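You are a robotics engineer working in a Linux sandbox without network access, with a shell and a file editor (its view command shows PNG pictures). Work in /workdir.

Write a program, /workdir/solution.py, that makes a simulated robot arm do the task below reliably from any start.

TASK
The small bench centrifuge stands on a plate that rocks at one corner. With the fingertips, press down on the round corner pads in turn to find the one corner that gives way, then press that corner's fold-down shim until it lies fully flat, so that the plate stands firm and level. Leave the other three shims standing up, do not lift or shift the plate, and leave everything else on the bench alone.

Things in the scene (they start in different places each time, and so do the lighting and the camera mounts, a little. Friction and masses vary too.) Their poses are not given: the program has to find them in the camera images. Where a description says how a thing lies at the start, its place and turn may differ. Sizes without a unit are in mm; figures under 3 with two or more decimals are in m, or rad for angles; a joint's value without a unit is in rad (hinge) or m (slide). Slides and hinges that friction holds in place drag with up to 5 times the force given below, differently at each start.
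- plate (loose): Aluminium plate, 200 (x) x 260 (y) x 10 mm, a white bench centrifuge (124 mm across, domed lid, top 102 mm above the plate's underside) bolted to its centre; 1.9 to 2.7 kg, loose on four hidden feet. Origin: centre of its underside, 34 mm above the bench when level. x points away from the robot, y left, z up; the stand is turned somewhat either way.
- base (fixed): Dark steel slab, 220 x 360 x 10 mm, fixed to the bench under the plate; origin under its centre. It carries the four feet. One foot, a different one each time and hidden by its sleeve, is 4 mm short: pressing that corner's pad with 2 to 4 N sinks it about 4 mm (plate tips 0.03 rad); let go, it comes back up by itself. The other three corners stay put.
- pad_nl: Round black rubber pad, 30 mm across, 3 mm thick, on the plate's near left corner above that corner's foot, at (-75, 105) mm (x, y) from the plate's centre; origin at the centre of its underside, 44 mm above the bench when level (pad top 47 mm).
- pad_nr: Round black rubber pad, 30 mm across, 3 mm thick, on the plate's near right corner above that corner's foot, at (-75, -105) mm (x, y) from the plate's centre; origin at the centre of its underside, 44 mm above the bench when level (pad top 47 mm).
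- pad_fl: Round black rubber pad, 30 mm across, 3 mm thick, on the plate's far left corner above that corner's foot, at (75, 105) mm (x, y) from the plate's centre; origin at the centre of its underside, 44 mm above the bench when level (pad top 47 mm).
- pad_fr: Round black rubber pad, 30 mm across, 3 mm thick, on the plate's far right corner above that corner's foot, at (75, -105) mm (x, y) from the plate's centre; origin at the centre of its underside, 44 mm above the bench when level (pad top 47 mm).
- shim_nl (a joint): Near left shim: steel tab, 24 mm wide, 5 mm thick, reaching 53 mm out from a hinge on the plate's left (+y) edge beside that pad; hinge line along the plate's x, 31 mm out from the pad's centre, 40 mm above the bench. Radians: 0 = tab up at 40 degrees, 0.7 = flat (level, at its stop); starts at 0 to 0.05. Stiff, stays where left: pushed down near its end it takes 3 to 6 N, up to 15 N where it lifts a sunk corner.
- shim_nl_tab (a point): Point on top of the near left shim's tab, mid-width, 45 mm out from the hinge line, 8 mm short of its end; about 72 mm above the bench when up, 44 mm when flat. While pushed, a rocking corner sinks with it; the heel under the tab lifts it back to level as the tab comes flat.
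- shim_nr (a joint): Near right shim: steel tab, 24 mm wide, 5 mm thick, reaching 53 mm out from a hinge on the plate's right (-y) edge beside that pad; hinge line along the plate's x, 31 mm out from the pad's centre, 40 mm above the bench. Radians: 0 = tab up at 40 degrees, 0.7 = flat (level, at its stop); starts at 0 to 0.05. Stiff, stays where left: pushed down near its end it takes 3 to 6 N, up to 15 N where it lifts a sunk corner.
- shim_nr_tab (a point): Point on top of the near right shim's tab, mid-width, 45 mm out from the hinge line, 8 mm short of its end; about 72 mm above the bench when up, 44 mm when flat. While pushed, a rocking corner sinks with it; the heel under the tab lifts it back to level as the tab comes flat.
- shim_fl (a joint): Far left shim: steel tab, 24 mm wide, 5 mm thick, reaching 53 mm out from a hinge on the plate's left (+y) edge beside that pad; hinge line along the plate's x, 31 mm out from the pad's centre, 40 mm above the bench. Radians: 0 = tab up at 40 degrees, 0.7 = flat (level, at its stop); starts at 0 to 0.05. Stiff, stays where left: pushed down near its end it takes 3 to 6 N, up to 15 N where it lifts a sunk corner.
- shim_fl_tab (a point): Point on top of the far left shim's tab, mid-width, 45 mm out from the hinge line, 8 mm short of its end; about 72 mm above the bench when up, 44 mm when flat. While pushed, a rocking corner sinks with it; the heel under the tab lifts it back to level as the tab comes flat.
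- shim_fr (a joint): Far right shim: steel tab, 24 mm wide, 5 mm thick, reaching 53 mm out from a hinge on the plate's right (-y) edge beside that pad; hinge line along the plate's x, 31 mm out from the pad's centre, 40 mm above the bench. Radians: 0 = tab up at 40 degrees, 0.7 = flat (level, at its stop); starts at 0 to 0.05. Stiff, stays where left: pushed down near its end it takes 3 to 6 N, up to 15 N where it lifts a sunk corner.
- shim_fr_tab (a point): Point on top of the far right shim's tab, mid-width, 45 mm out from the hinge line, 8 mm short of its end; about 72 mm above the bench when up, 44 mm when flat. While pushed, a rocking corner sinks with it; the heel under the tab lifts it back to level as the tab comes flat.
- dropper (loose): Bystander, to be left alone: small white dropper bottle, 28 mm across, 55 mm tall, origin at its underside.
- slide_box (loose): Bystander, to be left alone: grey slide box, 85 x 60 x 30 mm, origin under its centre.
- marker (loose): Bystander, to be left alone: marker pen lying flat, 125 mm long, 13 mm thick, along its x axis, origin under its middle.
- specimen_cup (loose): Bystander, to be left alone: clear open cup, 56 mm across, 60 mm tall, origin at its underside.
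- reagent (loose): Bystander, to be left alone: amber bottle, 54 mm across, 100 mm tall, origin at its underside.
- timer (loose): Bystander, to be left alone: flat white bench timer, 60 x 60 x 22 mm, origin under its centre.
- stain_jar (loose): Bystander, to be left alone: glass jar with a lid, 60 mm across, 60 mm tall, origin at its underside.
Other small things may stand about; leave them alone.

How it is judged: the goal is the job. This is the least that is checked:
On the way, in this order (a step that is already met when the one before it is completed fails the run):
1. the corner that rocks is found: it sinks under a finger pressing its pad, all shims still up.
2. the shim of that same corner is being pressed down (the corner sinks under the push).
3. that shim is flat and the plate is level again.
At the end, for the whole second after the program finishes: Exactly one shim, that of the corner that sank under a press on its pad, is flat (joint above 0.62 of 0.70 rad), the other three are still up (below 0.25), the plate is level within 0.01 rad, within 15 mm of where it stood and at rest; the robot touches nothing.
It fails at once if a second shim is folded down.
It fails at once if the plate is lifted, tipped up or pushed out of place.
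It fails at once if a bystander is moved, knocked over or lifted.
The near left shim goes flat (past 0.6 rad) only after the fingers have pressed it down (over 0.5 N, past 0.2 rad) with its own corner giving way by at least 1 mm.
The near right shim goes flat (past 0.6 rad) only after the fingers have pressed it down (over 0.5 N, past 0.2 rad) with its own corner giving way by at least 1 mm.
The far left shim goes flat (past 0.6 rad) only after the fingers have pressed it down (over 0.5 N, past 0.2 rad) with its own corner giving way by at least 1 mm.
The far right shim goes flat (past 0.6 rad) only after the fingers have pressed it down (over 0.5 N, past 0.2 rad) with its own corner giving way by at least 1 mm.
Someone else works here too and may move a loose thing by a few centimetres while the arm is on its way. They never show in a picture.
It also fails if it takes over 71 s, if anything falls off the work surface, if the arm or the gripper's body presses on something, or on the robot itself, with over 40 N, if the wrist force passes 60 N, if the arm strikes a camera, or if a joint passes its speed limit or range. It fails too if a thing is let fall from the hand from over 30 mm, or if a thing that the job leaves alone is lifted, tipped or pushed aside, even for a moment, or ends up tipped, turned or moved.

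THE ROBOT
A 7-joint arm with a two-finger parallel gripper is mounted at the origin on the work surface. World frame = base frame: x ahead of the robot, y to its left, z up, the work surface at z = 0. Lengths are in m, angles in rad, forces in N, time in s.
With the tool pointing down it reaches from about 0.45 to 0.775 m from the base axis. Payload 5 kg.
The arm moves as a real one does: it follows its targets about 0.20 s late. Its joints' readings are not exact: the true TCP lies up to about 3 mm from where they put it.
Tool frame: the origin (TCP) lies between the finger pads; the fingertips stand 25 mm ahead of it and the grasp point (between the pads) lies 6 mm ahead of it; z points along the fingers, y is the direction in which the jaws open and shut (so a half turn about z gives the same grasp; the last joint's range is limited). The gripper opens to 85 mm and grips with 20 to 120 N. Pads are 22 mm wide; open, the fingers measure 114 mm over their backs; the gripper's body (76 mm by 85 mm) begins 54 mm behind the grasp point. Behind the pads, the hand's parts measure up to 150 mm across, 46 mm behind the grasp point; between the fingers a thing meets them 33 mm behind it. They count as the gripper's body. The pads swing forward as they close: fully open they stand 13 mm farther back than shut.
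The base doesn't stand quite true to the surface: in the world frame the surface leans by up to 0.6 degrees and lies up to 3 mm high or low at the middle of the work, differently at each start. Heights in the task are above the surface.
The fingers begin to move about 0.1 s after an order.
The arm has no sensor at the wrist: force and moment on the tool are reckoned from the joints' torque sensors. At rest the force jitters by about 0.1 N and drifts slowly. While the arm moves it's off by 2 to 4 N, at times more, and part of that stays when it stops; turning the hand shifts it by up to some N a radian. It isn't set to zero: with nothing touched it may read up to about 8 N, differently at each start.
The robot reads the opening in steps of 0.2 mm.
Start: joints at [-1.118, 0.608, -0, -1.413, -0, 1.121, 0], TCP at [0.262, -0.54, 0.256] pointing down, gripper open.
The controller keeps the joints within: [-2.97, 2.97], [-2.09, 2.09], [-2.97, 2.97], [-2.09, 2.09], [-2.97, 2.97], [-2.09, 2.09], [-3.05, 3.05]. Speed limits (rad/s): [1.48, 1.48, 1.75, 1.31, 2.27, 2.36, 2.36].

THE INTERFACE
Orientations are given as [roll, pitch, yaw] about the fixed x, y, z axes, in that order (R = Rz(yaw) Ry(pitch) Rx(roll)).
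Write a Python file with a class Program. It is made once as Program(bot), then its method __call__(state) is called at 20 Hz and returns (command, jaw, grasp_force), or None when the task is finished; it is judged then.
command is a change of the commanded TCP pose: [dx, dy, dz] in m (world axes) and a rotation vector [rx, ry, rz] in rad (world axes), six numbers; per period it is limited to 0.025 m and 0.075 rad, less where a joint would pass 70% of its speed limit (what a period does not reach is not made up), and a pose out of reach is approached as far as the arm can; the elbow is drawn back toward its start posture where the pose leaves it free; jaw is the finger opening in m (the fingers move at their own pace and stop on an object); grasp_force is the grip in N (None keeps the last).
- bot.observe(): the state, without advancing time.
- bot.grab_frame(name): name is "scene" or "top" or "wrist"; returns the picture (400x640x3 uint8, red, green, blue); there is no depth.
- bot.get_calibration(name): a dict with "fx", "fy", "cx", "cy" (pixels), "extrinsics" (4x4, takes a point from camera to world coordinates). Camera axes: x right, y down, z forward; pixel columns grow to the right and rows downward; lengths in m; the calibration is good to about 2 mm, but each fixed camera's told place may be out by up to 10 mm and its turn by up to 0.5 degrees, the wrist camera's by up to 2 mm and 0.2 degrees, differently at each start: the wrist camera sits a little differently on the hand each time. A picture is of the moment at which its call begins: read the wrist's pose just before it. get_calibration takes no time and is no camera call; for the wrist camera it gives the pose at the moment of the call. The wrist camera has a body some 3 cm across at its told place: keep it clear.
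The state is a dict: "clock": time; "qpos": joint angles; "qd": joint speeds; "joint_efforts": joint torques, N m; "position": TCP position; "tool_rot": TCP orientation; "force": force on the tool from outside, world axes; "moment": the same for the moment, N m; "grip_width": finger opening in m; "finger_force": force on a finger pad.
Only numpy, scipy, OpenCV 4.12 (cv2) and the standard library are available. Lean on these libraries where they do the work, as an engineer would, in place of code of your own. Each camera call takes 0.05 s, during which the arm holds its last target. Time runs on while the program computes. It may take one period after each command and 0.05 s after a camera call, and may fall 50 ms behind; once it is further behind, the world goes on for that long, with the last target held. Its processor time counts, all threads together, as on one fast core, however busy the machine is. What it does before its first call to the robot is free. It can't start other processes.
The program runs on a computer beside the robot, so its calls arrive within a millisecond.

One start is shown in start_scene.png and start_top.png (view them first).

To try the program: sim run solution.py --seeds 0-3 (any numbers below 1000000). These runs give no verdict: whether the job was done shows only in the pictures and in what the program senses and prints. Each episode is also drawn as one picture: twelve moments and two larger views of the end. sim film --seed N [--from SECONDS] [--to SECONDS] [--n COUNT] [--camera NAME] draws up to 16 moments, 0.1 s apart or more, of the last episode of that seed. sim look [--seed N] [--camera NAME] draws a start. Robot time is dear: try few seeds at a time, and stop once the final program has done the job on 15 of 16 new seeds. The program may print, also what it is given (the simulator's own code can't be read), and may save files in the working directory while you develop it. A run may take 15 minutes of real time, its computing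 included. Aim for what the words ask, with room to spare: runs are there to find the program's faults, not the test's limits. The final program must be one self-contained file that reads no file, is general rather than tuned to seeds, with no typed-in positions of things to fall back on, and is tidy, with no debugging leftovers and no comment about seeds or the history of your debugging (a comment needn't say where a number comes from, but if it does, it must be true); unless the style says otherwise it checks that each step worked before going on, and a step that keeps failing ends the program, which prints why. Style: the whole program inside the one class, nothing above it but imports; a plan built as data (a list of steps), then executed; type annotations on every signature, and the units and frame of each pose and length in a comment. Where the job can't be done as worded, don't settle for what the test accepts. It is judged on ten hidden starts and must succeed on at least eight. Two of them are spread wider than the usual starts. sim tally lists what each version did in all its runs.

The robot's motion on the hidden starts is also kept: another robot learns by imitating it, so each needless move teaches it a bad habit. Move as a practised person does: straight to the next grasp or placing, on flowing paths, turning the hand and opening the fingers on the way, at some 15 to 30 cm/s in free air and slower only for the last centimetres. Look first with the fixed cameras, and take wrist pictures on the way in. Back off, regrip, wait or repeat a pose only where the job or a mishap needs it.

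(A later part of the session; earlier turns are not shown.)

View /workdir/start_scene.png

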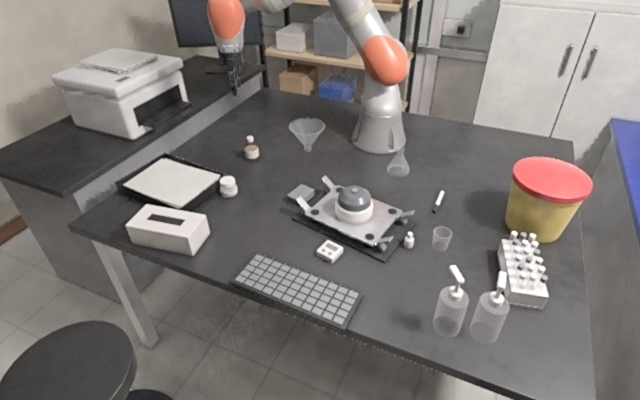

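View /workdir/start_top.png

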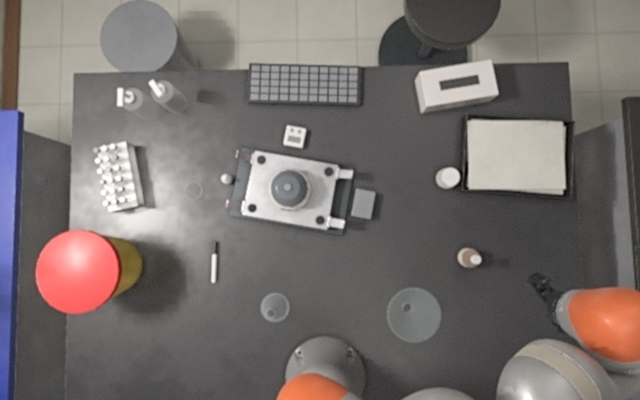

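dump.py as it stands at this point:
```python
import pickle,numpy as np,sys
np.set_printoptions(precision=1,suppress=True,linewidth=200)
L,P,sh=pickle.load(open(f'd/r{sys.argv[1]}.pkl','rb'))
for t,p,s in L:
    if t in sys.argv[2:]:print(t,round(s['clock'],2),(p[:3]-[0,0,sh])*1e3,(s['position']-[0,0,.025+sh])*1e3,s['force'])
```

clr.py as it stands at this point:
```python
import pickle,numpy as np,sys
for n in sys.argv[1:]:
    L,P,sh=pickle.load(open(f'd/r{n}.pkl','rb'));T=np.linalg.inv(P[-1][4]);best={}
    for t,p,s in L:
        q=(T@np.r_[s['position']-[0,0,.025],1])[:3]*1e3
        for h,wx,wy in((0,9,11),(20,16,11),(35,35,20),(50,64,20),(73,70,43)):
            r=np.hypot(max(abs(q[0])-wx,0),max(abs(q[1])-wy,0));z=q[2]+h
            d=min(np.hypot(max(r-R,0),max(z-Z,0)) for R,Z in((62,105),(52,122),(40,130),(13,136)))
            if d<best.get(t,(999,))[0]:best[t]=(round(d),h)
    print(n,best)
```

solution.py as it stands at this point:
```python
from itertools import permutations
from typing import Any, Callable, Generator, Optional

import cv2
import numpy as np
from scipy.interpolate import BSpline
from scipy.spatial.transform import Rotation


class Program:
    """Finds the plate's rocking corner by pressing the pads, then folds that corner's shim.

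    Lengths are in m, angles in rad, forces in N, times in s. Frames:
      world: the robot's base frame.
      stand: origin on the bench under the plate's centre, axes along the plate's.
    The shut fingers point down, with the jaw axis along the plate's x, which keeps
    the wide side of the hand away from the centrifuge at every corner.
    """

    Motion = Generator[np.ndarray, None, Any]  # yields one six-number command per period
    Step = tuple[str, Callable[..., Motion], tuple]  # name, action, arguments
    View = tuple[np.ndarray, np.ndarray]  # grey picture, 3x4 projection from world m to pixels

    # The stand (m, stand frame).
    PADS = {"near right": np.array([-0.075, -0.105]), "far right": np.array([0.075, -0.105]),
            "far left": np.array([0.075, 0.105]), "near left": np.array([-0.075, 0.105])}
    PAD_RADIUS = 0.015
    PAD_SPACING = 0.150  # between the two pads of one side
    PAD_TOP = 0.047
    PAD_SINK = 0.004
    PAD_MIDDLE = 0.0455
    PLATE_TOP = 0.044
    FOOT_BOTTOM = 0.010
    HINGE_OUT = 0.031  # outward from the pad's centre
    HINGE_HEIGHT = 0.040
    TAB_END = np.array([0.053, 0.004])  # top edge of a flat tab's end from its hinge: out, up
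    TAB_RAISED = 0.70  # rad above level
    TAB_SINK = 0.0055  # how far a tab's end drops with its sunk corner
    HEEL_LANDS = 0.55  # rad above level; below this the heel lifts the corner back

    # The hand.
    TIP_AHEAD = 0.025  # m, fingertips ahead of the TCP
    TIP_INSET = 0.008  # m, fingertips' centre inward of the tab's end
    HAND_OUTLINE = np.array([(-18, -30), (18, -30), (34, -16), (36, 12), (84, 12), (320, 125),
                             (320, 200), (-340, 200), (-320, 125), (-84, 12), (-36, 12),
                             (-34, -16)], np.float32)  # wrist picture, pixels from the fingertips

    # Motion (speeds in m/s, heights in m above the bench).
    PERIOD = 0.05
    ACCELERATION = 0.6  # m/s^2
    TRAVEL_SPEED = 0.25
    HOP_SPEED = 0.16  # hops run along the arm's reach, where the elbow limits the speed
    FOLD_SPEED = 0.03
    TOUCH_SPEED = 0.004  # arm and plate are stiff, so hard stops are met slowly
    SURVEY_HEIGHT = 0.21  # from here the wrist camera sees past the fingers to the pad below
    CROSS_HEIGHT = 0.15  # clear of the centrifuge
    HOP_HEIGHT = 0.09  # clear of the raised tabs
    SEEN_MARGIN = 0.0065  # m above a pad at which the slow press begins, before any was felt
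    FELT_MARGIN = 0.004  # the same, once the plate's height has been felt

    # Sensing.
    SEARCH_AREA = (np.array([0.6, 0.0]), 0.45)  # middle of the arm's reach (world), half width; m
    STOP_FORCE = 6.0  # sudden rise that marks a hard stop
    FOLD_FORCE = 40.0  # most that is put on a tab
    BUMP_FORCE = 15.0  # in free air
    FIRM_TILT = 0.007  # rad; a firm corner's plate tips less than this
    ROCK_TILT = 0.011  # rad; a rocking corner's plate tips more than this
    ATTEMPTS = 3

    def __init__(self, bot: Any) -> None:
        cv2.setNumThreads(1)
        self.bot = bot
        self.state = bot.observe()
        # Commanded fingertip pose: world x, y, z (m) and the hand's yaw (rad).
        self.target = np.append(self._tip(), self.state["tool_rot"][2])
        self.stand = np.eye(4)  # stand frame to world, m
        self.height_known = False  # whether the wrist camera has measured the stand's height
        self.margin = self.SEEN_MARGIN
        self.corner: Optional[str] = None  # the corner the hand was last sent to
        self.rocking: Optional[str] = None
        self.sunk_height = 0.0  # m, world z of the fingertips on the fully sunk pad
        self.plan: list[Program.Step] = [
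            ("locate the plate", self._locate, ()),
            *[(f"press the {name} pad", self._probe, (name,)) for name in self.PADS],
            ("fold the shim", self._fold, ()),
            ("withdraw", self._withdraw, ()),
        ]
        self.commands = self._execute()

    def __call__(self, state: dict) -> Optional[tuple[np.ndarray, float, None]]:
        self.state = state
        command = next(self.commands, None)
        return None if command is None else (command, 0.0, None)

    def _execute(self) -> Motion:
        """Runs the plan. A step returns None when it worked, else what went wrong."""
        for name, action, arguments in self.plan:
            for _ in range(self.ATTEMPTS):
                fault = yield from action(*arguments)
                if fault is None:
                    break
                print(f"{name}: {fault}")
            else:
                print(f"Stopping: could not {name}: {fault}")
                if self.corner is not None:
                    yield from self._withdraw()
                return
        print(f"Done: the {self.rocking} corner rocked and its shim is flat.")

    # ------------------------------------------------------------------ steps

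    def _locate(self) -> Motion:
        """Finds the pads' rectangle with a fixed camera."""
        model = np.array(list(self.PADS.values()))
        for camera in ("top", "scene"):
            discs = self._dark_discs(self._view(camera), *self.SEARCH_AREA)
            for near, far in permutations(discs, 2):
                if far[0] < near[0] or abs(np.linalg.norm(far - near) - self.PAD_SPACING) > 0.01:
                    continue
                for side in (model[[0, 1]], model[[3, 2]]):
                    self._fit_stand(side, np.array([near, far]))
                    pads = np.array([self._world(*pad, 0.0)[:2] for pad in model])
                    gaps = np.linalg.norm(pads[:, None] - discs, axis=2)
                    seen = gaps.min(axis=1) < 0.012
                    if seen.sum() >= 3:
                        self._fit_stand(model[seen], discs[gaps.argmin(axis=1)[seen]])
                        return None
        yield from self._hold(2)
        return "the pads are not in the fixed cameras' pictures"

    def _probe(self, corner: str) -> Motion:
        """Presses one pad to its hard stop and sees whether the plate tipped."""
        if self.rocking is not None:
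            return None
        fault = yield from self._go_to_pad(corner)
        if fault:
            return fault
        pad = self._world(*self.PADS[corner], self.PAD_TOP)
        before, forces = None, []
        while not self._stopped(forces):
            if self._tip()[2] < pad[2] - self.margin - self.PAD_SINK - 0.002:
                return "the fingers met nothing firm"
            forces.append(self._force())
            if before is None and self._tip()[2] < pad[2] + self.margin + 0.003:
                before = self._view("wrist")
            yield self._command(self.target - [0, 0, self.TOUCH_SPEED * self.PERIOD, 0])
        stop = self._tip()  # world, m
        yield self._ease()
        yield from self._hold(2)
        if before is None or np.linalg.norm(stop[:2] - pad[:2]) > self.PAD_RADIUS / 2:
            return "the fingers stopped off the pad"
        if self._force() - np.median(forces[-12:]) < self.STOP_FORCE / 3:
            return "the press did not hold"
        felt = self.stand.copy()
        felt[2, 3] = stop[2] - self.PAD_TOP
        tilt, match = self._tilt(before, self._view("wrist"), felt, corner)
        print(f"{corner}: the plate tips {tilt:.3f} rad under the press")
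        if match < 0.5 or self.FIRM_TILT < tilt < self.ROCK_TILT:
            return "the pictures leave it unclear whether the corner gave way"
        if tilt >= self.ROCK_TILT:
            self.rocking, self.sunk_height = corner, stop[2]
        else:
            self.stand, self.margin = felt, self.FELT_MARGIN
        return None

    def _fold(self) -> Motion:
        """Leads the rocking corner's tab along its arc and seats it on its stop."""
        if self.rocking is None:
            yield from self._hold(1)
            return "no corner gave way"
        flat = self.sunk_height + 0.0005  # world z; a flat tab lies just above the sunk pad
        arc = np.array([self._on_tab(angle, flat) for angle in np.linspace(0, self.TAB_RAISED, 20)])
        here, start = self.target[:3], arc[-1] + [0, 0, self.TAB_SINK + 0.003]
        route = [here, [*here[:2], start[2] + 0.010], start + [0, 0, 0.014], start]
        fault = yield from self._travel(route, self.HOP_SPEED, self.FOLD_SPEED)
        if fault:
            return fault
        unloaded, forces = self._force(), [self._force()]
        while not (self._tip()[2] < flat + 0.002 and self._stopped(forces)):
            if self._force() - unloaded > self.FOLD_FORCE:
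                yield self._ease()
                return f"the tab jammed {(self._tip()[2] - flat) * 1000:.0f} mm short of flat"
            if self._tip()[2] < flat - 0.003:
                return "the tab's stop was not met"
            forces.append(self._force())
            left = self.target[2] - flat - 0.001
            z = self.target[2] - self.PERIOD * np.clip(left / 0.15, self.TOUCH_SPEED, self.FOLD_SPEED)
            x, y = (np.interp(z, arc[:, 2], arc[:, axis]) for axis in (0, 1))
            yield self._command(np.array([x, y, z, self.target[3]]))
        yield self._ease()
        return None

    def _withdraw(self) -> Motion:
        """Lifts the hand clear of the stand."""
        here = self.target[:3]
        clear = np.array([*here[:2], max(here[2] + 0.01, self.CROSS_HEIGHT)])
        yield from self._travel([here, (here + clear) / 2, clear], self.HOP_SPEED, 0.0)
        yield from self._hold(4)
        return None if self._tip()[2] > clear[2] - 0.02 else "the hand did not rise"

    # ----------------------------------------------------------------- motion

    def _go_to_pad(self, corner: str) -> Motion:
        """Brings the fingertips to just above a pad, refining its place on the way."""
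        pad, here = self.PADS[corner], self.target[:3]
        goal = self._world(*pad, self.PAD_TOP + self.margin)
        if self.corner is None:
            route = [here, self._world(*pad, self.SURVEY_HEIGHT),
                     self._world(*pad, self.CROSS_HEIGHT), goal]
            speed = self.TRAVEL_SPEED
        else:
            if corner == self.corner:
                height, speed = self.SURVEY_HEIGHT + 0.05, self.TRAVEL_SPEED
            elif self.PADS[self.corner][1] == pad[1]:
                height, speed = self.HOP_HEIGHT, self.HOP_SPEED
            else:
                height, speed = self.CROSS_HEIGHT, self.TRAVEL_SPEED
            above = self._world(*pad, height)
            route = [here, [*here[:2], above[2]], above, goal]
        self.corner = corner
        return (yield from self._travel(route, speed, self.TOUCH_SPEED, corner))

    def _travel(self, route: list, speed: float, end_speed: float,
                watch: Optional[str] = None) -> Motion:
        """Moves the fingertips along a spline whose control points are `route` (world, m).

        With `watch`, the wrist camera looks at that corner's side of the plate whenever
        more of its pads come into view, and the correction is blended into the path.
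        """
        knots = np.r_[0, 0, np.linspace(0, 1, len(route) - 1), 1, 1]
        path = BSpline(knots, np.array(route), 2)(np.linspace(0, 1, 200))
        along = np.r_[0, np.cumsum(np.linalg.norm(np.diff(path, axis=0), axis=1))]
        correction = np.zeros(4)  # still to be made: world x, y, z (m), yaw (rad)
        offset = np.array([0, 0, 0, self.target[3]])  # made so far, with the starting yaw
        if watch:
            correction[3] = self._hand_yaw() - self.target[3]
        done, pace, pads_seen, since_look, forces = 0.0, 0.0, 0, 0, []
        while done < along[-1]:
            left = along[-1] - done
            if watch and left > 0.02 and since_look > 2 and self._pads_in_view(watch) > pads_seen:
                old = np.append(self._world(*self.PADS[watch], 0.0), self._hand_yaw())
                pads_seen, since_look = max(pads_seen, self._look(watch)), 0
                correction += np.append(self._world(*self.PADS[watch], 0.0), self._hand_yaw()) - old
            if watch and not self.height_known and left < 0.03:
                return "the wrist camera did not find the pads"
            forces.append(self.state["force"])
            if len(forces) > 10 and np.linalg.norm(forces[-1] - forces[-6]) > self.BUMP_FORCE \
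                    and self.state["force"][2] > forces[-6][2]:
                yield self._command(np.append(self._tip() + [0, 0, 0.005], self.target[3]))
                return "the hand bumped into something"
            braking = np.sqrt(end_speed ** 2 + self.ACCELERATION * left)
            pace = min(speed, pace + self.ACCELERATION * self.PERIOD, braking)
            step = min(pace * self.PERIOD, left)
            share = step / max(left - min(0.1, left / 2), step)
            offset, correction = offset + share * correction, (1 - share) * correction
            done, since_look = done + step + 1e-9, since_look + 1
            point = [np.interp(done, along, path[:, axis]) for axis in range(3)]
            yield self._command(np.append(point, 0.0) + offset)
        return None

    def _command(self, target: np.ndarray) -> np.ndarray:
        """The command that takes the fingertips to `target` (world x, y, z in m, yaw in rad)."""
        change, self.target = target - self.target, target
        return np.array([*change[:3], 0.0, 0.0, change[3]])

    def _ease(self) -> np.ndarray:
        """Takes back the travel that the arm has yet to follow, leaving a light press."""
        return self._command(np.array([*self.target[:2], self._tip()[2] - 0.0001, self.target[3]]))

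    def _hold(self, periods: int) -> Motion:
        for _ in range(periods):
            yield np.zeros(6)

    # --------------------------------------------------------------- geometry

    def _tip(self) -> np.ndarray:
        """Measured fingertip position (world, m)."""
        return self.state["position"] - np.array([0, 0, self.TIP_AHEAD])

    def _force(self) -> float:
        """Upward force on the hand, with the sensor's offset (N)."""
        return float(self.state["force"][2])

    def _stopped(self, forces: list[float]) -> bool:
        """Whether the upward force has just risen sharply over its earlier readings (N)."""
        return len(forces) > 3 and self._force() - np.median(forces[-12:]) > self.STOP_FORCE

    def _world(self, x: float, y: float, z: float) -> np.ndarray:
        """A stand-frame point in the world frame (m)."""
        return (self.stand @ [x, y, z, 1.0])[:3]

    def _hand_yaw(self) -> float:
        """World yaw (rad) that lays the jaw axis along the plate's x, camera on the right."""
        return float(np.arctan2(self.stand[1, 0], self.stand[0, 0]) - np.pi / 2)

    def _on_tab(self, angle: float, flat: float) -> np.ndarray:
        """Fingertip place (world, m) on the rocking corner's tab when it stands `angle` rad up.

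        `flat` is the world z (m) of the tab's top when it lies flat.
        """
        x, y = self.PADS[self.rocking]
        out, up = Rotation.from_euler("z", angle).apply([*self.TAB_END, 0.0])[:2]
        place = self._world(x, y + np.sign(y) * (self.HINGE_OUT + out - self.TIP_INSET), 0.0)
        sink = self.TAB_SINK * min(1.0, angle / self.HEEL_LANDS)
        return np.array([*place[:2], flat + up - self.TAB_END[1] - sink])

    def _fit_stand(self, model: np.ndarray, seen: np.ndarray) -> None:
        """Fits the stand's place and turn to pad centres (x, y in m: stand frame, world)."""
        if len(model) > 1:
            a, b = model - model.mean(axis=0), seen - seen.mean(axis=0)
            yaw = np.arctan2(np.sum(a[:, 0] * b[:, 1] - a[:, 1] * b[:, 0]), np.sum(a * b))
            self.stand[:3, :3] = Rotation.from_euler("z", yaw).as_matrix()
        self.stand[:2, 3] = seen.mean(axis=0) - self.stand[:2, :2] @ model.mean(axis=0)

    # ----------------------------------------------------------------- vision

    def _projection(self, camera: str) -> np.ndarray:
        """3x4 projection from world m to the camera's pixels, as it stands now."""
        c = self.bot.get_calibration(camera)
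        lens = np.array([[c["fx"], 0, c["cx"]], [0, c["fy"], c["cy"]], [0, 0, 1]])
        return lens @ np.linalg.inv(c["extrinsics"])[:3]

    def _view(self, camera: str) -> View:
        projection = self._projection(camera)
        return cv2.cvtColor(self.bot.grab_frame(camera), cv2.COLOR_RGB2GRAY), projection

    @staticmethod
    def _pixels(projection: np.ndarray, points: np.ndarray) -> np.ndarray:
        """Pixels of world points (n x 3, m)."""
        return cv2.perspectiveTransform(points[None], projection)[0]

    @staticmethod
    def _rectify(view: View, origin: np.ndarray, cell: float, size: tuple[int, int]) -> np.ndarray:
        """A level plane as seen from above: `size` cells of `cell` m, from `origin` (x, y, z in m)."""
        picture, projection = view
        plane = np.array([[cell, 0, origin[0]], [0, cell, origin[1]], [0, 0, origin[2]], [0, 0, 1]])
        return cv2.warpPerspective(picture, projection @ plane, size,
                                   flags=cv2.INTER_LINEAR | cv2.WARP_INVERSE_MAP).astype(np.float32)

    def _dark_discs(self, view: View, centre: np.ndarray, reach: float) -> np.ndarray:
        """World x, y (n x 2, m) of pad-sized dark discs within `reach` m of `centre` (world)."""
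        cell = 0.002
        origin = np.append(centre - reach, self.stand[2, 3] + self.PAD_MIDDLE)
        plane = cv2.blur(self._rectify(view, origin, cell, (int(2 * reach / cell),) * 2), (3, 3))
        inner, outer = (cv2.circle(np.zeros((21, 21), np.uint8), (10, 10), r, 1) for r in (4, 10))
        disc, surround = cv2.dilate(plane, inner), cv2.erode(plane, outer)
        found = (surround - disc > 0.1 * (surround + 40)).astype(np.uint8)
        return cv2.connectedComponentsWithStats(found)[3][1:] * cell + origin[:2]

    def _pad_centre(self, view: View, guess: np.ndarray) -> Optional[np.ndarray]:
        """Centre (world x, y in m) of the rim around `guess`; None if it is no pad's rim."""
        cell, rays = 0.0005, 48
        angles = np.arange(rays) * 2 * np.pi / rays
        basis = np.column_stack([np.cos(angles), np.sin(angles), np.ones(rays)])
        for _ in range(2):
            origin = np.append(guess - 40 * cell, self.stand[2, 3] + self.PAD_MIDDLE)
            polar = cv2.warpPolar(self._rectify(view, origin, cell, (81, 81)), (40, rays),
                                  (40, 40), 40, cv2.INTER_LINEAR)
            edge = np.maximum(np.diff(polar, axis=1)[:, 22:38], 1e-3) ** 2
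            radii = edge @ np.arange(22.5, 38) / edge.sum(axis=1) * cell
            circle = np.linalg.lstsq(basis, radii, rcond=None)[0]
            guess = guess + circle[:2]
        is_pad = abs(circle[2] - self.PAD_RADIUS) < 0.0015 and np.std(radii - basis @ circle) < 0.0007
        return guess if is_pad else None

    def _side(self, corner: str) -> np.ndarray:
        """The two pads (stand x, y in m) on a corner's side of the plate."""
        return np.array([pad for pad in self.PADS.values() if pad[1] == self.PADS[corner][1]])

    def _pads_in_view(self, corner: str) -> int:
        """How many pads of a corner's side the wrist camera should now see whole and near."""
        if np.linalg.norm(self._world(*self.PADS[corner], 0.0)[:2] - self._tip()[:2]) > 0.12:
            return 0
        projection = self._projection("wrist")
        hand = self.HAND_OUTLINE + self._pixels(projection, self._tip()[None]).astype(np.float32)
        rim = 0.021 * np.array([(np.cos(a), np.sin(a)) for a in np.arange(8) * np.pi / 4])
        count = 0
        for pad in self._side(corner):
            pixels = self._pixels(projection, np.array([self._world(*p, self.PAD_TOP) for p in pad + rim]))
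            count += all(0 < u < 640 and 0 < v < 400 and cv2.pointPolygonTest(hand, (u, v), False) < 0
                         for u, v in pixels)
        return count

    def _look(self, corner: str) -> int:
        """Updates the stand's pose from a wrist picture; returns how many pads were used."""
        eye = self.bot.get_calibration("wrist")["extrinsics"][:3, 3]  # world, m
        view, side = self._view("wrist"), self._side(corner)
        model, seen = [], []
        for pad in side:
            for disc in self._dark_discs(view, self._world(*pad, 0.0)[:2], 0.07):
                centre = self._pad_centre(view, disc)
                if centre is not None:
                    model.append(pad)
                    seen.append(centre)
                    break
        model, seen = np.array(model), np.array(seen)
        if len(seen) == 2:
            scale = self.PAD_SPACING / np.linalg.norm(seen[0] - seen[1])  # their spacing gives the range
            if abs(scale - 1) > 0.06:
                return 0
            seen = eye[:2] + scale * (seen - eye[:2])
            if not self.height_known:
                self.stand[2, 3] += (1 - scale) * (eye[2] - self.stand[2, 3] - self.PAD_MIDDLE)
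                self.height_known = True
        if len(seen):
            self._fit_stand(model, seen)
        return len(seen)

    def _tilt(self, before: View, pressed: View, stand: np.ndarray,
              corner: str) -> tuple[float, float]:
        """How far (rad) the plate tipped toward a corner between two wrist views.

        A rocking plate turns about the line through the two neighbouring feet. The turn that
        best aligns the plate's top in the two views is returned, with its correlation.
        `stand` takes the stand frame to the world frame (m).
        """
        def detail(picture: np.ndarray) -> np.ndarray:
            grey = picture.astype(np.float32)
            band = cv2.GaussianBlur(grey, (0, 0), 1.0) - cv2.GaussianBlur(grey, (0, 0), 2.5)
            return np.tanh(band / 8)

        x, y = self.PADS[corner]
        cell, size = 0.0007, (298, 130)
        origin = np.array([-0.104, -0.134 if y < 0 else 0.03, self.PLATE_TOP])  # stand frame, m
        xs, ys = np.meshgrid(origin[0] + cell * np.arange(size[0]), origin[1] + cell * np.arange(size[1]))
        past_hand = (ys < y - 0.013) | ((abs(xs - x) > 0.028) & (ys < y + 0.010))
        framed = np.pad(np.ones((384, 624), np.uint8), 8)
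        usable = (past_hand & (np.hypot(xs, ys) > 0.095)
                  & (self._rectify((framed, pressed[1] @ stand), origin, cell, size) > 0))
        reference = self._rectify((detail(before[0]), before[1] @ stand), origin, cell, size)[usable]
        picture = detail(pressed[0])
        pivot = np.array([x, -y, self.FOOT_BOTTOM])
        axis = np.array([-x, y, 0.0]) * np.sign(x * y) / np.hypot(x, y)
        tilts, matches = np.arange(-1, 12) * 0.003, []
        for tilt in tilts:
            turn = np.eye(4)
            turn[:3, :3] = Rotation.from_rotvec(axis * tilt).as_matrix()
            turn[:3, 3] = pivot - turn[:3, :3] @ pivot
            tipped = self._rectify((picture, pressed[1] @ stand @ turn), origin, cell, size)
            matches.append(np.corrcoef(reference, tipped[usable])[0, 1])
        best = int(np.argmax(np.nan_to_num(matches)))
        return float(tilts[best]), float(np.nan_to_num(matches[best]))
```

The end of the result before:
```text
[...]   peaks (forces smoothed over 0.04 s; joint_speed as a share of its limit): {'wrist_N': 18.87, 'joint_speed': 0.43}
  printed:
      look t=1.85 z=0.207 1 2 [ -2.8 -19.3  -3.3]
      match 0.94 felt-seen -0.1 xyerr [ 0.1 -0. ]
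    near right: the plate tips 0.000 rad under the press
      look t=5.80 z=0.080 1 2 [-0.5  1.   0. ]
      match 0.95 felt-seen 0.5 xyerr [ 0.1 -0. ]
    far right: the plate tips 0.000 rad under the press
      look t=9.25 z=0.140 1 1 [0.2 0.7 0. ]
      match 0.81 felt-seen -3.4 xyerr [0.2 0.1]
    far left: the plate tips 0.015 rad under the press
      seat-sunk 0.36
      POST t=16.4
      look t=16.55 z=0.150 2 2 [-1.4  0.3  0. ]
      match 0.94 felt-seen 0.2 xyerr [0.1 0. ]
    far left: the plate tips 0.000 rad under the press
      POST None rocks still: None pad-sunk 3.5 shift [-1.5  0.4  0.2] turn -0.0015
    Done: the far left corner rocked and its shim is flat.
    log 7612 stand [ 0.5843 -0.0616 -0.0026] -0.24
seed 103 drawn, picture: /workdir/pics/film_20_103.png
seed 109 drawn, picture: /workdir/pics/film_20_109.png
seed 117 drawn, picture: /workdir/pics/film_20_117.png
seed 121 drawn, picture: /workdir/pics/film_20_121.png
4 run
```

```bash
cd /workdir; cat > t3.py <<'E'
import pickle,numpy as np,glob,sys,re
src=open('solution.py').read().replace("return float(tilts[best]), float(np.nan_to_num(matches[best]))","return tilts[best],matches[best],matches[1]").replace("np.arange(-1, 12)","np.arange(-1, 16)")
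exec(src)
D=pickle.load(open('d/c0.pkl','rb'))
class B:
    def observe(s):return D['st']
p=Program(B())
for f in sorted(glob.glob('d/r*.pkl')):
    L,P,sh=pickle.load(open(f,'rb'))
    for i in range(len(P)-1):
        a,b=P[i],P[i+1]
        if a[1]=='wrist' and a[0]==b[0] and a[2]['position'][2]<.092 and b[2]['position'][2]<.08:
            T=b[4].copy();T[2,3]=b[2]['position'][2]-.072;o=[]
            for z in (.010,.034):
                p.FOOT_BOTTOM=p.PLATE_BOTTOM=z;o.append('%.3f %.2f %.2f'%p._tilt(a[3],b[3],T,a[0]))
            print(f,a[0].ljust(11),'R' if abs(b[2]['position'][2]-.025-sh)<3e-4 else ' ',' | '.join(o))
E
python3 t3.py; python3 dump.py 2555 "near right" | sed -n 35,70p
```

```text
d/r10495.pkl near right    0.000 0.93 0.93 | 0.000 0.93 0.93
d/r10495.pkl far right     0.000 0.94 0.94 | 0.000 0.94 0.94
d/r10495.pkl far left      0.000 0.85 0.85 | 0.003 0.85 0.85
d/r10495.pkl near left   R 0.015 0.79 0.39 | 0.024 0.84 0.39
d/r10495.pkl near left     0.000 0.87 0.87 | 0.003 0.87 0.87
d/r1560.pkl near right    0.000 0.96 0.96 | 0.000 0.96 0.96
d/r1560.pkl far right   R 0.015 0.91 0.48 | 0.024 0.94 0.48
d/r1560.pkl far right     0.000 0.95 0.95 | 0.000 0.95 0.95
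d/r18093.pkl near right    0.000 0.95 0.95 | 0.003 0.95 0.95
d/r18093.pkl far right   R 0.018 0.88 0.42 | 0.027 0.93 0.42
d/r2555.pkl near right    0.000 0.97 0.97 | 0.000 0.97 0.97
d/r2555.pkl far right     0.000 0.96 0.96 | 0.003 0.96 0.96
d/r2555.pkl far left    R 0.012 0.76 0.67 | 0.024 0.83 0.67
d/r2555.pkl far left      0.003 0.92 0.92 | 0.003 0.92 0.92
d/r38538.pkl near right    0.003 0.95 0.94 | 0.003 0.95 0.94
d/r38538.pkl far right   R 0.018 0.90 0.25 | 0.027 0.93 0.25
d/r38538.pkl far right     0.003 0.93 0.93 | 0.003 0.94 0.93
d/r4028.pkl near right    0.000 0.95 0.95 | 0.003 0.95 0.95
d/r4028.pkl far right     0.000 0.94 0.94 | 0.000 0.94 0.94
d/r4028.pkl far left      0.000 0.95 0.95 | 0.003 0.95 0.95
d/r4028.pkl near left   R 0.015 0.80 0.70 | 0.030 0.90 0.70
d/r4028.pkl near left     0.003 0.91 0.91 | 0.006 0.92 0.91
d/r4681.pkl near right  R 0.018 0.88 0.52 | 0.027 0.93 0.52
d/r4681.pkl near right    0.003 0.94 0.94 | 0.003 0.95 0.94
d/r6140.pkl near right    0.000 0.92 0.92 | 0.000 0.92 0.92
d/r6140.pkl far right     0.000 0.89 0.89 | 0.003 0.89 0.89
d/r6140.pkl far left      0.000 0.76 0.76 | 0.030 0.89 0.76
d/r6140.pkl near left     0.000 0.92 0.92 | 0.000 0.92 0.92
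d/r7612.pkl near right    0.000 0.94 0.94 | 0.000 0.94 0.94
d/r7612.pkl far right     0.000 0.95 0.95 | 0.000 0.95 0.95
d/r7612.pkl far left    R 0.015 0.81 0.49 | 0.027 0.90 0.49
d/r7612.pkl far left      0.000 0.94 0.94 | 0.003 0.95 0.94
near right 1.75 [ 382.6 -167.4  169.1] [ 365.3 -224.8  173.1] [-2.5  1.6 -3.2]
near right 1.8 [ 386.4 -155.6  168.2] [ 369.1 -212.9  172.3] [-1.6  1.5 -2.3]
near right 1.85 [ 390.3 -143.7  167.3] [ 372.9 -201.1  171.5] [-1.2  0.8 -3.1]
near right 1.9 [ 394.1 -131.9  166.3] [ 376.7 -189.2  170.7] [-2.3  0.6 -2.1]
near right 1.95 [ 397.9 -120.   165.2] [ 380.6 -177.4  169.8] [-2.   1.4 -1.7]
near right 2.0 [ 401.7 -108.1  164.1] [ 384.4 -165.5  168.9] [-0.8  1.1 -2.1]
near right 2.05 [405.6 -96.3 163. ] [ 388.2 -153.7  168. ] [ 0.9  1.3 -2. ]
near right 2.1 [409.4 -84.5 161.7] [ 392.1 -141.9  167. ] [-0.4  1.7 -0.6]
near right 2.15 [413.2 -72.6 160.4] [ 395.8 -130.1  166. ] [-0.9  2.3 -1.7]
near right 2.2 [417.  -60.8 159. ] [ 399.6 -118.2  164.9] [-0.7  1.8 -2.9]
near right 2.25 [420.8 -49.  157.5] [ 403.5 -106.4  163.8] [-2.1  1.7 -2.1]
near right 2.3 [424.6 -37.2 155.8] [407.3 -94.6 162.6] [-0.2  1.4 -2.9]
near right 2.35 [428.8 -24.3 154. ] [411.1 -82.8 161.3] [-0.9  1.1 -1.4]
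near right 2.45 [432.9 -11.5 151.9] [418.2 -60.5 158.7] [-1.5  4.  -3. ]
near right 2.5 [437.    1.1 149.4] [421.  -51.2 157.5] [-1.3  2.7 -1.4]
near right 2.55 [441.   13.5 146.2] [424.1 -41.5 156.2] [-1.9  1.3 -1.1]
near right 2.6 [444.7  25.1 141.1] [427.6 -31.  154.6] [-1.4  0.8 -0.9]
near right 2.65 [445.7  28.3 129.5] [431.2 -19.9 152.7] [-1.4 -0.  -1.2]
near right 2.7 [445.9  28.9 117. ] [435.   -8.4 150.2] [-1.  -0.1 -0.2]
near right 2.75 [446.1  29.5 104.5] [438.6   2.3 146.3] [-0.4  2.3  0.3]
near right 2.8 [446.3  30.   92.6] [441.3  10.8 140.1] [-1.3  2.   0.3]
near right 2.85 [446.4  30.4  81.5] [443.3  17.1 132. ] [-2.5  1.9  0.4]
near right 2.9 [446.5  30.7  71.2] [444.6  21.6 122.4] [-1.2  0.8  0.8]
near right 2.95 [446.6  30.9  61.7] [445.4  24.6 112. ] [-0.2  1.  -0.6]
near right 3.0 [446.6  31.1  52.9] [446.1  26.7 101.4] [ 1.9 -0.8 -2.2]
near right 3.05 [446.6  31.2  45. ] [446.5  28.1  90.8] [ 1.8 -1.  -2.2]
near right 3.1 [446.7  31.3  37.8] [446.7  29.2  80.6] [ 1.5 -0.3 -1.5]
near right 3.15 [446.7  31.3  39.3] [446.9  29.9  70.9] [ 0.7 -0.1 -1.8]
near right 3.2 [446.7  31.3  42.3] [447.   30.4  61.9] [ 1.8 -0.2 -2.1]
near right 3.25 [446.7  31.3  46.8] [446.9  30.7  54.3] [ 1.3  0.6 -3.5]
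near right 3.3 [446.7  31.3  52.8] [446.7  30.9  49.4] [ 0.3  0.  -3.3]
near right 3.4 [446.6  31.4  60.3] [446.6  31.2  46.4] [ 0.7 -0.2 -1.7]
near right 3.45 [446.6  31.4  69.3] [446.6  31.2  47. ] [ 0.2 -0.6 -2.4]
near right 3.5 [446.6  31.4  79.8] [446.6  31.3  49.3] [ 0.7  0.  -3. ]
near right 3.55 [446.6  31.5  91.8] [446.6  31.2  53.4] [ 0.8  0.7 -2.6]
near right 3.6 [446.6  31.5 104.3] [446.6  31.3  59.1] [ 1.   1.3 -2. ]
```

```bash
cd /workdir; python3 - <<'E'
s=open('solution.py').read()
def rep(a,b):
    global s
    assert a in s,a
    s=s.replace(a,b)
rep("FOOT_BOTTOM = 0.010","PLATE_BOTTOM = 0.034");rep("self.FOOT_BOTTOM","self.PLATE_BOTTOM")
rep("the two neighbouring feet. The turn that\n        best aligns","the tops of the two neighbouring feet. The\n        turn that best aligns")
rep("FIRM_TILT = 0.007","FIRM_TILT = 0.010");rep("ROCK_TILT = 0.011","ROCK_TILT = 0.016")
rep("np.arange(-1, 12)","np.arange(13)")
rep("SURVEY_HEIGHT = 0.21  # from here the wrist camera sees past the fingers to the pad below",
    "SURVEY_HEIGHT = 0.23  # from here the wrist camera sees past the fingers to the pad below\n    SURVEY_LEAD = 0.025  # m along the plate's y, which brings the trailing camera over the pad")
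a=s.index("        if self.corner is None:\n            route");b=s.index("        self.corner = corner\n")
s=s[:a]+'''        if self.corner is None:
            route = [here, self._world(pad[0], pad[1] + self.SURVEY_LEAD, self.SURVEY_HEIGHT),
                     self._world(*pad, self.CROSS_HEIGHT), goal]
            speed = self.TRAVEL_SPEED
        else:
            if corner == self.corner:
                height, speed = self.SURVEY_HEIGHT, self.TRAVEL_SPEED
            elif self.PADS[self.corner][1] == pad[1]:
                height, speed = self.HOP_HEIGHT, self.HOP_SPEED
            else:
                height, speed = self.CROSS_HEIGHT, self.TRAVEL_SPEED
            above = self._world(*pad, height)
            route = [here, [*here[:2], above[2]], above, goal]
'''+s[b:]
a=s.index("        knots = np.r_");b=s.index("        correction = np.zeros(4)")
s=s[:a]+"        path, along, limits = self._spline(route, speed, end_speed)\n"+s[b:]
rep('''            braking = np.sqrt(end_speed ** 2 + self.ACCELERATION * left)
            pace = min(speed, pace + self.ACCELERATION * self.PERIOD, braking)
''','''            pace = min(pace + self.ACCELERATION * self.PERIOD, np.interp(done, along, limits))
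''')
rep('''    def _command(''','''    def _spline(self, route: list, speed: float,
                end_speed: float) -> tuple[np.ndarray, np.ndarray, np.ndarray]:
        """Points (world, m) of a route's spline, distances along it (m) and speeds (m/s).

        The speed falls ahead of tight bends and ahead of the end.
        """
        knots = np.r_[0, 0, np.linspace(0, 1, len(route) - 1), 1, 1]
        curve, u = BSpline(knots, np.array(route), 2), np.linspace(0, 1, 200)
        path, tangent = curve(u), curve(u, 1)
        along = np.r_[0, np.cumsum(np.linalg.norm(np.diff(path, axis=0), axis=1))]
        radius = (np.linalg.norm(tangent, axis=1) ** 3
                  / (np.linalg.norm(np.cross(tangent, curve(u, 2)), axis=1) + 1e-12))
        squares = np.clip(2 * self.ACCELERATION * radius, (speed / 2) ** 2, speed ** 2)
        squares[-1] = max(end_speed, self.TOUCH_SPEED) ** 2
        run_up = self.ACCELERATION * along
        return path, along, np.sqrt(np.minimum.accumulate((squares + run_up)[::-1])[::-1] - run_up)

    def _command(''')
rep("squares[-1] = max(end_speed, self.TOUCH_SPEED) ** 2","squares[-1] = end_speed ** 2")
rep("self.HOP_SPEED, 0.0)","self.HOP_SPEED, self.TOUCH_SPEED)")
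open('solution.py','w').write(s)
E
cat > t4.py <<'E'
import pickle,numpy as np,copy
from scipy.spatial.transform import Rotation as R
from solution import Program
D=pickle.load(open('d/c0.pkl','rb'));st0=D['st']
def pose(p):
    T=np.eye(4);T[:3,:3]=R.from_euler('xyz',[np.pi,0,p[3]]).as_matrix();T[:3,3]=p[:3]+[0,0,.025];return T
p0=np.r_[st0['position']-[0,0,.025],st0['tool_rot'][2]];X=np.linalg.inv(pose(p0))@D['wrist'][0]['extrinsics']
for cx,cy,yaw in[(.5,.16,.12),(.5,.16,-.5),(.5,.16,.5),(.55,-.16,-.5),(.55,-.16,.5),(.64,0,0),(.48,.09,.2)]:
    class B:
        cur=p0.copy()
        def observe(s):return st0
        def get_calibration(s,n):return dict(D['wrist'][0],extrinsics=pose(s.cur)@X)
    b=B();p=Program(b);p.stand[:3,:3]=R.from_euler('z',yaw).as_matrix();p.stand[:2,3]=cx,cy;p.height_known=True;p._look=lambda c:2
    prev=p0.copy();o='';ov=-1;pad=p._world(*p.PADS['near right'],0);n=0
    for c in p._go_to_pad('near right'):
        b.cur=b.cur+.35*(prev-b.cur)*0.75;prev=p.target.copy();n+=1
        p.state=dict(st0,position=b.cur[:3]+[0,0,.025]);o+=str(p._pads_in_view('near right'))
        q=np.linalg.inv(p.stand)@np.r_[b.cur[:3],1];ov=max(ov,q[1]+.105)
    print(cx,cy,yaw,o.lstrip('0'),n,'overshoot %.1f'%(ov*1e3))
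E
python3 t4.py
```

```text
0.5 0.16 0.12 111111112222222222211111111111 76 overshoot 3.8
0.5 0.16 -0.5 11111111222222222211111111111 79 overshoot 3.3
0.5 0.16 0.5 22222222222222222211111111111 76 overshoot 5.7
0.55 -0.16 -0.5 111111112222222222211111111111 57 overshoot 4.0
0.55 -0.16 0.5 22222222222222222211111111111 56 overshoot 10.3
0.64 0 0 22222222222222222211111111111 69 overshoot 4.3
0.48 0.09 0.2 112111122222222222211111111111 70 overshoot 4.1
```

```bash
cd /workdir; cat solution.py wrap.py post.py > dev.py; sim run dev.py --seeds 121,109,110,111; python3 clr.py 6140 2555
```

```bash
cd /workdir; sed -n 1,260p solution.py; awk 'length>105' solution.py
```

```text
seed 121: ran (22.7 s)
  peaks (forces smoothed over 0.04 s; joint_speed as a share of its limit): {'wrist_N': 20.72, 'joint_speed': 0.4}
  printed:
      look t=2.10 z=0.220 1 1 [7.9 3.6 0. ]
      look t=2.30 z=0.216 2 2 [-0.3  0.9 -0.2]
      match 0.93 felt-seen -0.1 xyerr [ 0.1 -0. ]
    near right: the plate tips 0.000 rad under the press
      look t=6.40 z=0.083 1 2 [-0.6  0.2  0. ]
      match 0.92 felt-seen -0.2 xyerr [0.1 0. ]
    far right: the plate tips 0.000 rad under the press
      look t=10.00 z=0.143 1 1 [-1.7  0.9  0. ]
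      match 0.89 felt-seen -3.0 xyerr [0.2 0.2]
    far left: the plate tips 0.030 rad under the press
      seat-sunk 0.43
      POST t=17.0
      look t=17.15 z=0.150 2 2 [-0.1 -1.4  0. ]
      match 0.90 felt-seen 0.5 xyerr [0.1 0. ]
    far left: the plate tips 0.006 rad under the press
      POST None rocks still: None pad-sunk 3.4 shift [ 0.1 -1.5  0.5] turn 0.0012
    Done: the far left corner rocked and its shim is flat.
    log 6140 stand [4.822e-01 9.280e-02 1.000e-04] 0.2
seed 109: ran (24.3 s)
  peaks (forces smoothed over 0.04 s; joint_speed as a share of its limit): {'wrist_N': 16.72, 'joint_speed': 0.39}
  printed:
      look t=2.35 z=0.218 1 1 [2.8 8.7 0. ]
      look t=2.75 z=0.208 2 2 [-1.4  2.2  0.8]
      match 0.96 felt-seen 0.2 xyerr [0. 0.]
    near right: the plate tips 0.003 rad under the press
      look t=6.50 z=0.084 1 2 [-0.4  0.9  0. ]
      match 0.96 felt-seen 0.3 xyerr [0.1 0. ]
    far right: the plate tips 0.003 rad under the press
      look t=10.00 z=0.145 1 1 [ 0.5 -0.6  0. ]
      match 0.83 felt-seen -5.6 xyerr [0.2 0.1]
    far left: the plate tips 0.024 rad under the press
      seat-sunk -0.55
      POST t=17.9
      look t=18.10 z=0.150 2 2 [-2.7  1.   0. ]
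      match 0.92 felt-seen -2.2 xyerr [0.1 0. ]
    far left: the plate tips 0.000 rad under the press
      POST None rocks still: None pad-sunk 3.4 shift [-2.7  0.9 -2.1] turn 0.0003
    Done: the far left corner rocked and its shim is flat.
    log 2555 stand [ 0.505   0.1478 -0.0008] 0.12
seed 110: ran (18.1 s)
  peaks (forces smoothed over 0.04 s; joint_speed as a share of its limit): {'wrist_N': 19.7, 'joint_speed': 0.35}
  printed:
      look t=1.70 z=0.222 1 2 [16.2 -2.3  1. ]
      match 0.91 felt-seen -6.2 xyerr [-0.1 -0.1]
    near right: the plate tips 0.024 rad under the press
      seat-sunk -0.04
      POST t=10.9
      look t=11.10 z=0.150 1 1 [0.  0.7 0. ]
      look t=11.95 z=0.217 2 2 [-0.2  0.2  0. ]
      match 0.94 felt-seen -2.7 xyerr [ 0.1 -0. ]
    near right: the plate tips 0.003 rad under the press
      POST None rocks still: None pad-sunk 3.4 shift [-0.   0.8 -2.6] turn -0.0013
    Done: the near right corner rocked and its shim is flat.
    log 12641 stand [ 0.5132 -0.0348 -0.0016] 0.11
seed 111: ran (19.75 s)
  peaks (forces smoothed over 0.04 s; joint_speed as a share of its limit): {'wrist_N': 16.68, 'joint_speed': 0.43}
  printed:
      look t=2.35 z=0.218 2 2 [-1.8  9.1  0.2]
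      match 0.96 felt-seen 1.2 xyerr [ 0.1 -0. ]
    near right: the plate tips 0.003 rad under the press
      look t=6.20 z=0.085 1 2 [-0.8  0.6  0. ]
      match 0.92 felt-seen -4.2 xyerr [ 0.3 -0.1]
    far right: the plate tips 0.027 rad under the press
      seat-sunk 0.39
      POST t=13.7
      look t=13.85 z=0.150 1 1 [0.7 0.2 0. ]
      look t=14.70 z=0.218 2 2 [-0.3 -0.   0. ]
      match 0.95 felt-seen -0.7 xyerr [0.1 0. ]
    far right: the plate tips 0.003 rad under the press
      POST None rocks still: None pad-sunk 3.5 shift [ 0.4  0.2 -0.6] turn 0.0006
    Done: the far right corner rocked and its shim is flat.
    log 8375 stand [0.5727 0.1152 0.0008] 0.34
seed 109 drawn, picture: /workdir/pics/film_24_109.png
seed 110 drawn, picture: /workdir/pics/film_24_110.png
seed 111 drawn, picture: /workdir/pics/film_24_111.png
seed 121 drawn, picture: /workdir/pics/film_24_121.png
4 run
6140 {'near right': (10, 73), 'far right': (10, 73), 'far left': (10, 73), 'fold': (12, 73), 'out': (10, 73)}
2555 {'near right': (12, 73), 'far right': (11, 73), 'far left': (9, 73), 'fold': (9, 73), 'out': (10, 73)}
```

```text
from itertools import permutations
from typing import Any, Callable, Generator, Optional

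import cv2
import numpy as np
from scipy.interpolate import BSpline
from scipy.spatial.transform import Rotation


class Program:
    """Finds the plate's rocking corner by pressing the pads, then folds that corner's shim.

    Lengths are in m, angles in rad, forces in N, times in s. Frames:
      world: the robot's base frame.
      stand: origin on the bench under the plate's centre, axes along the plate's.
    The shut fingers point down, with the jaw axis along the plate's x, which keeps
    the wide side of the hand away from the centrifuge at every corner.
    """

    Motion = Generator[np.ndarray, None, Any]  # yields one six-number command per period
    Step = tuple[str, Callable[..., Motion], tuple]  # name, action, arguments
    View = tuple[np.ndarray, np.ndarray]  # grey picture, 3x4 projection from world m to pixels

    # The stand (m, stand frame).
    PADS = {"near right": np.array([-0.075, -0.105]), "far right": np.array([0.075, -0.105]),
            "far left": np.array([0.075, 0.105]), "near left": np.array([-0.075, 0.105])}
    PAD_RADIUS = 0.015
    PAD_SPACING = 0.150  # between the two pads of one side
    PAD_TOP = 0.047
    PAD_SINK = 0.004
    PAD_MIDDLE = 0.0455
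    PLATE_TOP = 0.044
    PLATE_BOTTOM = 0.034
    HINGE_OUT = 0.031  # outward from the pad's centre
    HINGE_HEIGHT = 0.040
    TAB_END = np.array([0.053, 0.004])  # top edge of a flat tab's end from its hinge: out, up
    TAB_RAISED = 0.70  # rad above level
    TAB_SINK = 0.0055  # how far a tab's end drops with its sunk corner
    HEEL_LANDS = 0.55  # rad above level; below this the heel lifts the corner back

    # The hand.
    TIP_AHEAD = 0.025  # m, fingertips ahead of the TCP
    TIP_INSET = 0.008  # m, fingertips' centre inward of the tab's end
    HAND_OUTLINE = np.array([(-18, -30), (18, -30), (34, -16), (36, 12), (84, 12), (320, 125),
                             (320, 200), (-340, 200), (-320, 125), (-84, 12), (-36, 12),
                             (-34, -16)], np.float32)  # wrist picture, pixels from the fingertips

    # Motion (speeds in m/s, heights in m above the bench).
    PERIOD = 0.05
    ACCELERATION = 0.6  # m/s^2
    TRAVEL_SPEED = 0.25
    HOP_SPEED = 0.16  # hops run along the arm's reach, where the elbow limits the speed
    FOLD_SPEED = 0.03
    TOUCH_SPEED = 0.004  # arm and plate are stiff, so hard stops are met slowly
    SURVEY_HEIGHT = 0.23  # from here the wrist camera sees past the fingers to the pad below
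    SURVEY_LEAD = 0.025  # m along the plate's y, which brings the trailing camera over the pad
    CROSS_HEIGHT = 0.15  # clear of the centrifuge
    HOP_HEIGHT = 0.09  # clear of the raised tabs
    SEEN_MARGIN = 0.0065  # m above a pad at which the slow press begins, before any was felt
    FELT_MARGIN = 0.004  # the same, once the plate's height has been felt

    # Sensing.
    SEARCH_AREA = (np.array([0.6, 0.0]), 0.45)  # middle of the arm's reach (world), half width; m
    STOP_FORCE = 6.0  # sudden rise that marks a hard stop
    FOLD_FORCE = 40.0  # most that is put on a tab
    BUMP_FORCE = 15.0  # in free air
    FIRM_TILT = 0.010  # rad; a firm corner's plate tips less than this
    ROCK_TILT = 0.016  # rad; a rocking corner's plate tips more than this
    ATTEMPTS = 3

    def __init__(self, bot: Any) -> None:
        cv2.setNumThreads(1)
        self.bot = bot
        self.state = bot.observe()
        # Commanded fingertip pose: world x, y, z (m) and the hand's yaw (rad).
        self.target = np.append(self._tip(), self.state["tool_rot"][2])
        self.stand = np.eye(4)  # stand frame to world, m
        self.height_known = False  # whether the wrist camera has measured the stand's height
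        self.margin = self.SEEN_MARGIN
        self.corner: Optional[str] = None  # the corner the hand was last sent to
        self.rocking: Optional[str] = None
        self.sunk_height = 0.0  # m, world z of the fingertips on the fully sunk pad
        self.plan: list[Program.Step] = [
            ("locate the plate", self._locate, ()),
            *[(f"press the {name} pad", self._probe, (name,)) for name in self.PADS],
            ("fold the shim", self._fold, ()),
            ("withdraw", self._withdraw, ()),
        ]
        self.commands = self._execute()

    def __call__(self, state: dict) -> Optional[tuple[np.ndarray, float, None]]:
        self.state = state
        command = next(self.commands, None)
        return None if command is None else (command, 0.0, None)

    def _execute(self) -> Motion:
        """Runs the plan. A step returns None when it worked, else what went wrong."""
        for name, action, arguments in self.plan:
            for _ in range(self.ATTEMPTS):
                fault = yield from action(*arguments)
                if fault is None:
                    break
                print(f"{name}: {fault}")
            else:
                print(f"Stopping: could not {name}: {fault}")
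                if self.corner is not None:
                    yield from self._withdraw()
                return
        print(f"Done: the {self.rocking} corner rocked and its shim is flat.")

    # ------------------------------------------------------------------ steps

    def _locate(self) -> Motion:
        """Finds the pads' rectangle with a fixed camera."""
        model = np.array(list(self.PADS.values()))
        for camera in ("top", "scene"):
            discs = self._dark_discs(self._view(camera), *self.SEARCH_AREA)
            for near, far in permutations(discs, 2):
                if far[0] < near[0] or abs(np.linalg.norm(far - near) - self.PAD_SPACING) > 0.01:
                    continue
                for side in (model[[0, 1]], model[[3, 2]]):
                    self._fit_stand(side, np.array([near, far]))
                    pads = np.array([self._world(*pad, 0.0)[:2] for pad in model])
                    gaps = np.linalg.norm(pads[:, None] - discs, axis=2)
                    seen = gaps.min(axis=1) < 0.012
                    if seen.sum() >= 3:
                        self._fit_stand(model[seen], discs[gaps.argmin(axis=1)[seen]])
                        return None
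        yield from self._hold(2)
        return "the pads are not in the fixed cameras' pictures"

    def _probe(self, corner: str) -> Motion:
        """Presses one pad to its hard stop and sees whether the plate tipped."""
        if self.rocking is not None:
            return None
        fault = yield from self._go_to_pad(corner)
        if fault:
            return fault
        pad = self._world(*self.PADS[corner], self.PAD_TOP)
        before, forces = None, []
        while not self._stopped(forces):
            if self._tip()[2] < pad[2] - self.margin - self.PAD_SINK - 0.002:
                return "the fingers met nothing firm"
            forces.append(self._force())
            if before is None and self._tip()[2] < pad[2] + self.margin + 0.003:
                before = self._view("wrist")
            yield self._command(self.target - [0, 0, self.TOUCH_SPEED * self.PERIOD, 0])
        stop = self._tip()  # world, m
        yield self._ease()
        yield from self._hold(2)
        if before is None or np.linalg.norm(stop[:2] - pad[:2]) > self.PAD_RADIUS / 2:
            return "the fingers stopped off the pad"
        if self._force() - np.median(forces[-12:]) < self.STOP_FORCE / 3:
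            return "the press did not hold"
        felt = self.stand.copy()
        felt[2, 3] = stop[2] - self.PAD_TOP
        tilt, match = self._tilt(before, self._view("wrist"), felt, corner)
        print(f"{corner}: the plate tips {tilt:.3f} rad under the press")
        if match < 0.5 or self.FIRM_TILT < tilt < self.ROCK_TILT:
            return "the pictures leave it unclear whether the corner gave way"
        if tilt >= self.ROCK_TILT:
            self.rocking, self.sunk_height = corner, stop[2]
        else:
            self.stand, self.margin = felt, self.FELT_MARGIN
        return None

    def _fold(self) -> Motion:
        """Leads the rocking corner's tab along its arc and seats it on its stop."""
        if self.rocking is None:
            yield from self._hold(1)
            return "no corner gave way"
        flat = self.sunk_height + 0.0005  # world z; a flat tab lies just above the sunk pad
        arc = np.array([self._on_tab(angle, flat) for angle in np.linspace(0, self.TAB_RAISED, 20)])
        here, start = self.target[:3], arc[-1] + [0, 0, self.TAB_SINK + 0.003]
        route = [here, [*here[:2], start[2] + 0.010], start + [0, 0, 0.014], start]
        fault = yield from self._travel(route, self.HOP_SPEED, self.FOLD_SPEED)
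        if fault:
            return fault
        unloaded, forces = self._force(), [self._force()]
        while not (self._tip()[2] < flat + 0.002 and self._stopped(forces)):
            if self._force() - unloaded > self.FOLD_FORCE:
                yield self._ease()
                return f"the tab jammed {(self._tip()[2] - flat) * 1000:.0f} mm short of flat"
            if self._tip()[2] < flat - 0.003:
                return "the tab's stop was not met"
            forces.append(self._force())
            left = self.target[2] - flat - 0.001
            z = self.target[2] - self.PERIOD * np.clip(left / 0.15, self.TOUCH_SPEED, self.FOLD_SPEED)
            x, y = (np.interp(z, arc[:, 2], arc[:, axis]) for axis in (0, 1))
            yield self._command(np.array([x, y, z, self.target[3]]))
        yield self._ease()
        return None

    def _withdraw(self) -> Motion:
        """Lifts the hand clear of the stand."""
        here = self.target[:3]
        clear = np.array([*here[:2], max(here[2] + 0.01, self.CROSS_HEIGHT)])
        yield from self._travel([here, (here + clear) / 2, clear], self.HOP_SPEED, self.TOUCH_SPEED)
        yield from self._hold(4)
        return None if self._tip()[2] > clear[2] - 0.02 else "the hand did not rise"

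    # ----------------------------------------------------------------- motion

    def _go_to_pad(self, corner: str) -> Motion:
        """Brings the fingertips to just above a pad, refining its place on the way."""
        pad, here = self.PADS[corner], self.target[:3]
        goal = self._world(*pad, self.PAD_TOP + self.margin)
        if self.corner is None:
            route = [here, self._world(pad[0], pad[1] + self.SURVEY_LEAD, self.SURVEY_HEIGHT),
                     self._world(*pad, self.CROSS_HEIGHT), goal]
            speed = self.TRAVEL_SPEED
        else:
            if corner == self.corner:
                height, speed = self.SURVEY_HEIGHT, self.TRAVEL_SPEED
            elif self.PADS[self.corner][1] == pad[1]:
                height, speed = self.HOP_HEIGHT, self.HOP_SPEED
            else:
                height, speed = self.CROSS_HEIGHT, self.TRAVEL_SPEED
            above = self._world(*pad, height)
            route = [here, [*here[:2], above[2]], above, goal]
        self.corner = corner
        return (yield from self._travel(route, speed, self.TOUCH_SPEED, corner))

    def _travel(self, route: list, speed: float, end_speed: float,
                watch: Optional[str] = None) -> Motion:
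        """Moves the fingertips along a spline whose control points are `route` (world, m).

        With `watch`, the wrist camera looks at that corner's side of the plate whenever
        more of its pads come into view, and the correction is blended into the path.
        """
        path, along, limits = self._spline(route, speed, end_speed)
        correction = np.zeros(4)  # still to be made: world x, y, z (m), yaw (rad)
        offset = np.array([0, 0, 0, self.target[3]])  # made so far, with the starting yaw
        if watch:
            correction[3] = self._hand_yaw() - self.target[3]
        done, pace, pads_seen, since_look, forces = 0.0, 0.0, 0, 0, []
        while done < along[-1]:
            left = along[-1] - done
            if watch and left > 0.02 and since_look > 2 and self._pads_in_view(watch) > pads_seen:
                old = np.append(self._world(*self.PADS[watch], 0.0), self._hand_yaw())
                pads_seen, since_look = max(pads_seen, self._look(watch)), 0
                correction += np.append(self._world(*self.PADS[watch], 0.0), self._hand_yaw()) - old
            if watch and not self.height_known and left < 0.03:
                return "the wrist camera did not find the pads"
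            forces.append(self.state["force"])
            if len(forces) > 10 and np.linalg.norm(forces[-1] - forces[-6]) > self.BUMP_FORCE \
                    and self.state["force"][2] > forces[-6][2]:
                yield self._command(np.append(self._tip() + [0, 0, 0.005], self.target[3]))
                return "the hand bumped into something"
            pace = min(pace + self.ACCELERATION * self.PERIOD, np.interp(done, along, limits))
            step = min(pace * self.PERIOD, left)
            share = step / max(left - min(0.1, left / 2), step)
            offset, correction = offset + share * correction, (1 - share) * correction
            done, since_look = done + step + 1e-9, since_look + 1
            point = [np.interp(done, along, path[:, axis]) for axis in range(3)]
            yield self._command(np.append(point, 0.0) + offset)
        return None

    def _spline(self, route: list, speed: float,
                end_speed: float) -> tuple[np.ndarray, np.ndarray, np.ndarray]:
            pixels = self._pixels(projection, np.array([self._world(*p, self.PAD_TOP) for p in pad + rim]))
        xs, ys = np.meshgrid(origin[0] + cell * np.arange(size[0]), origin[1] + cell * np.arange(size[1]))
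```

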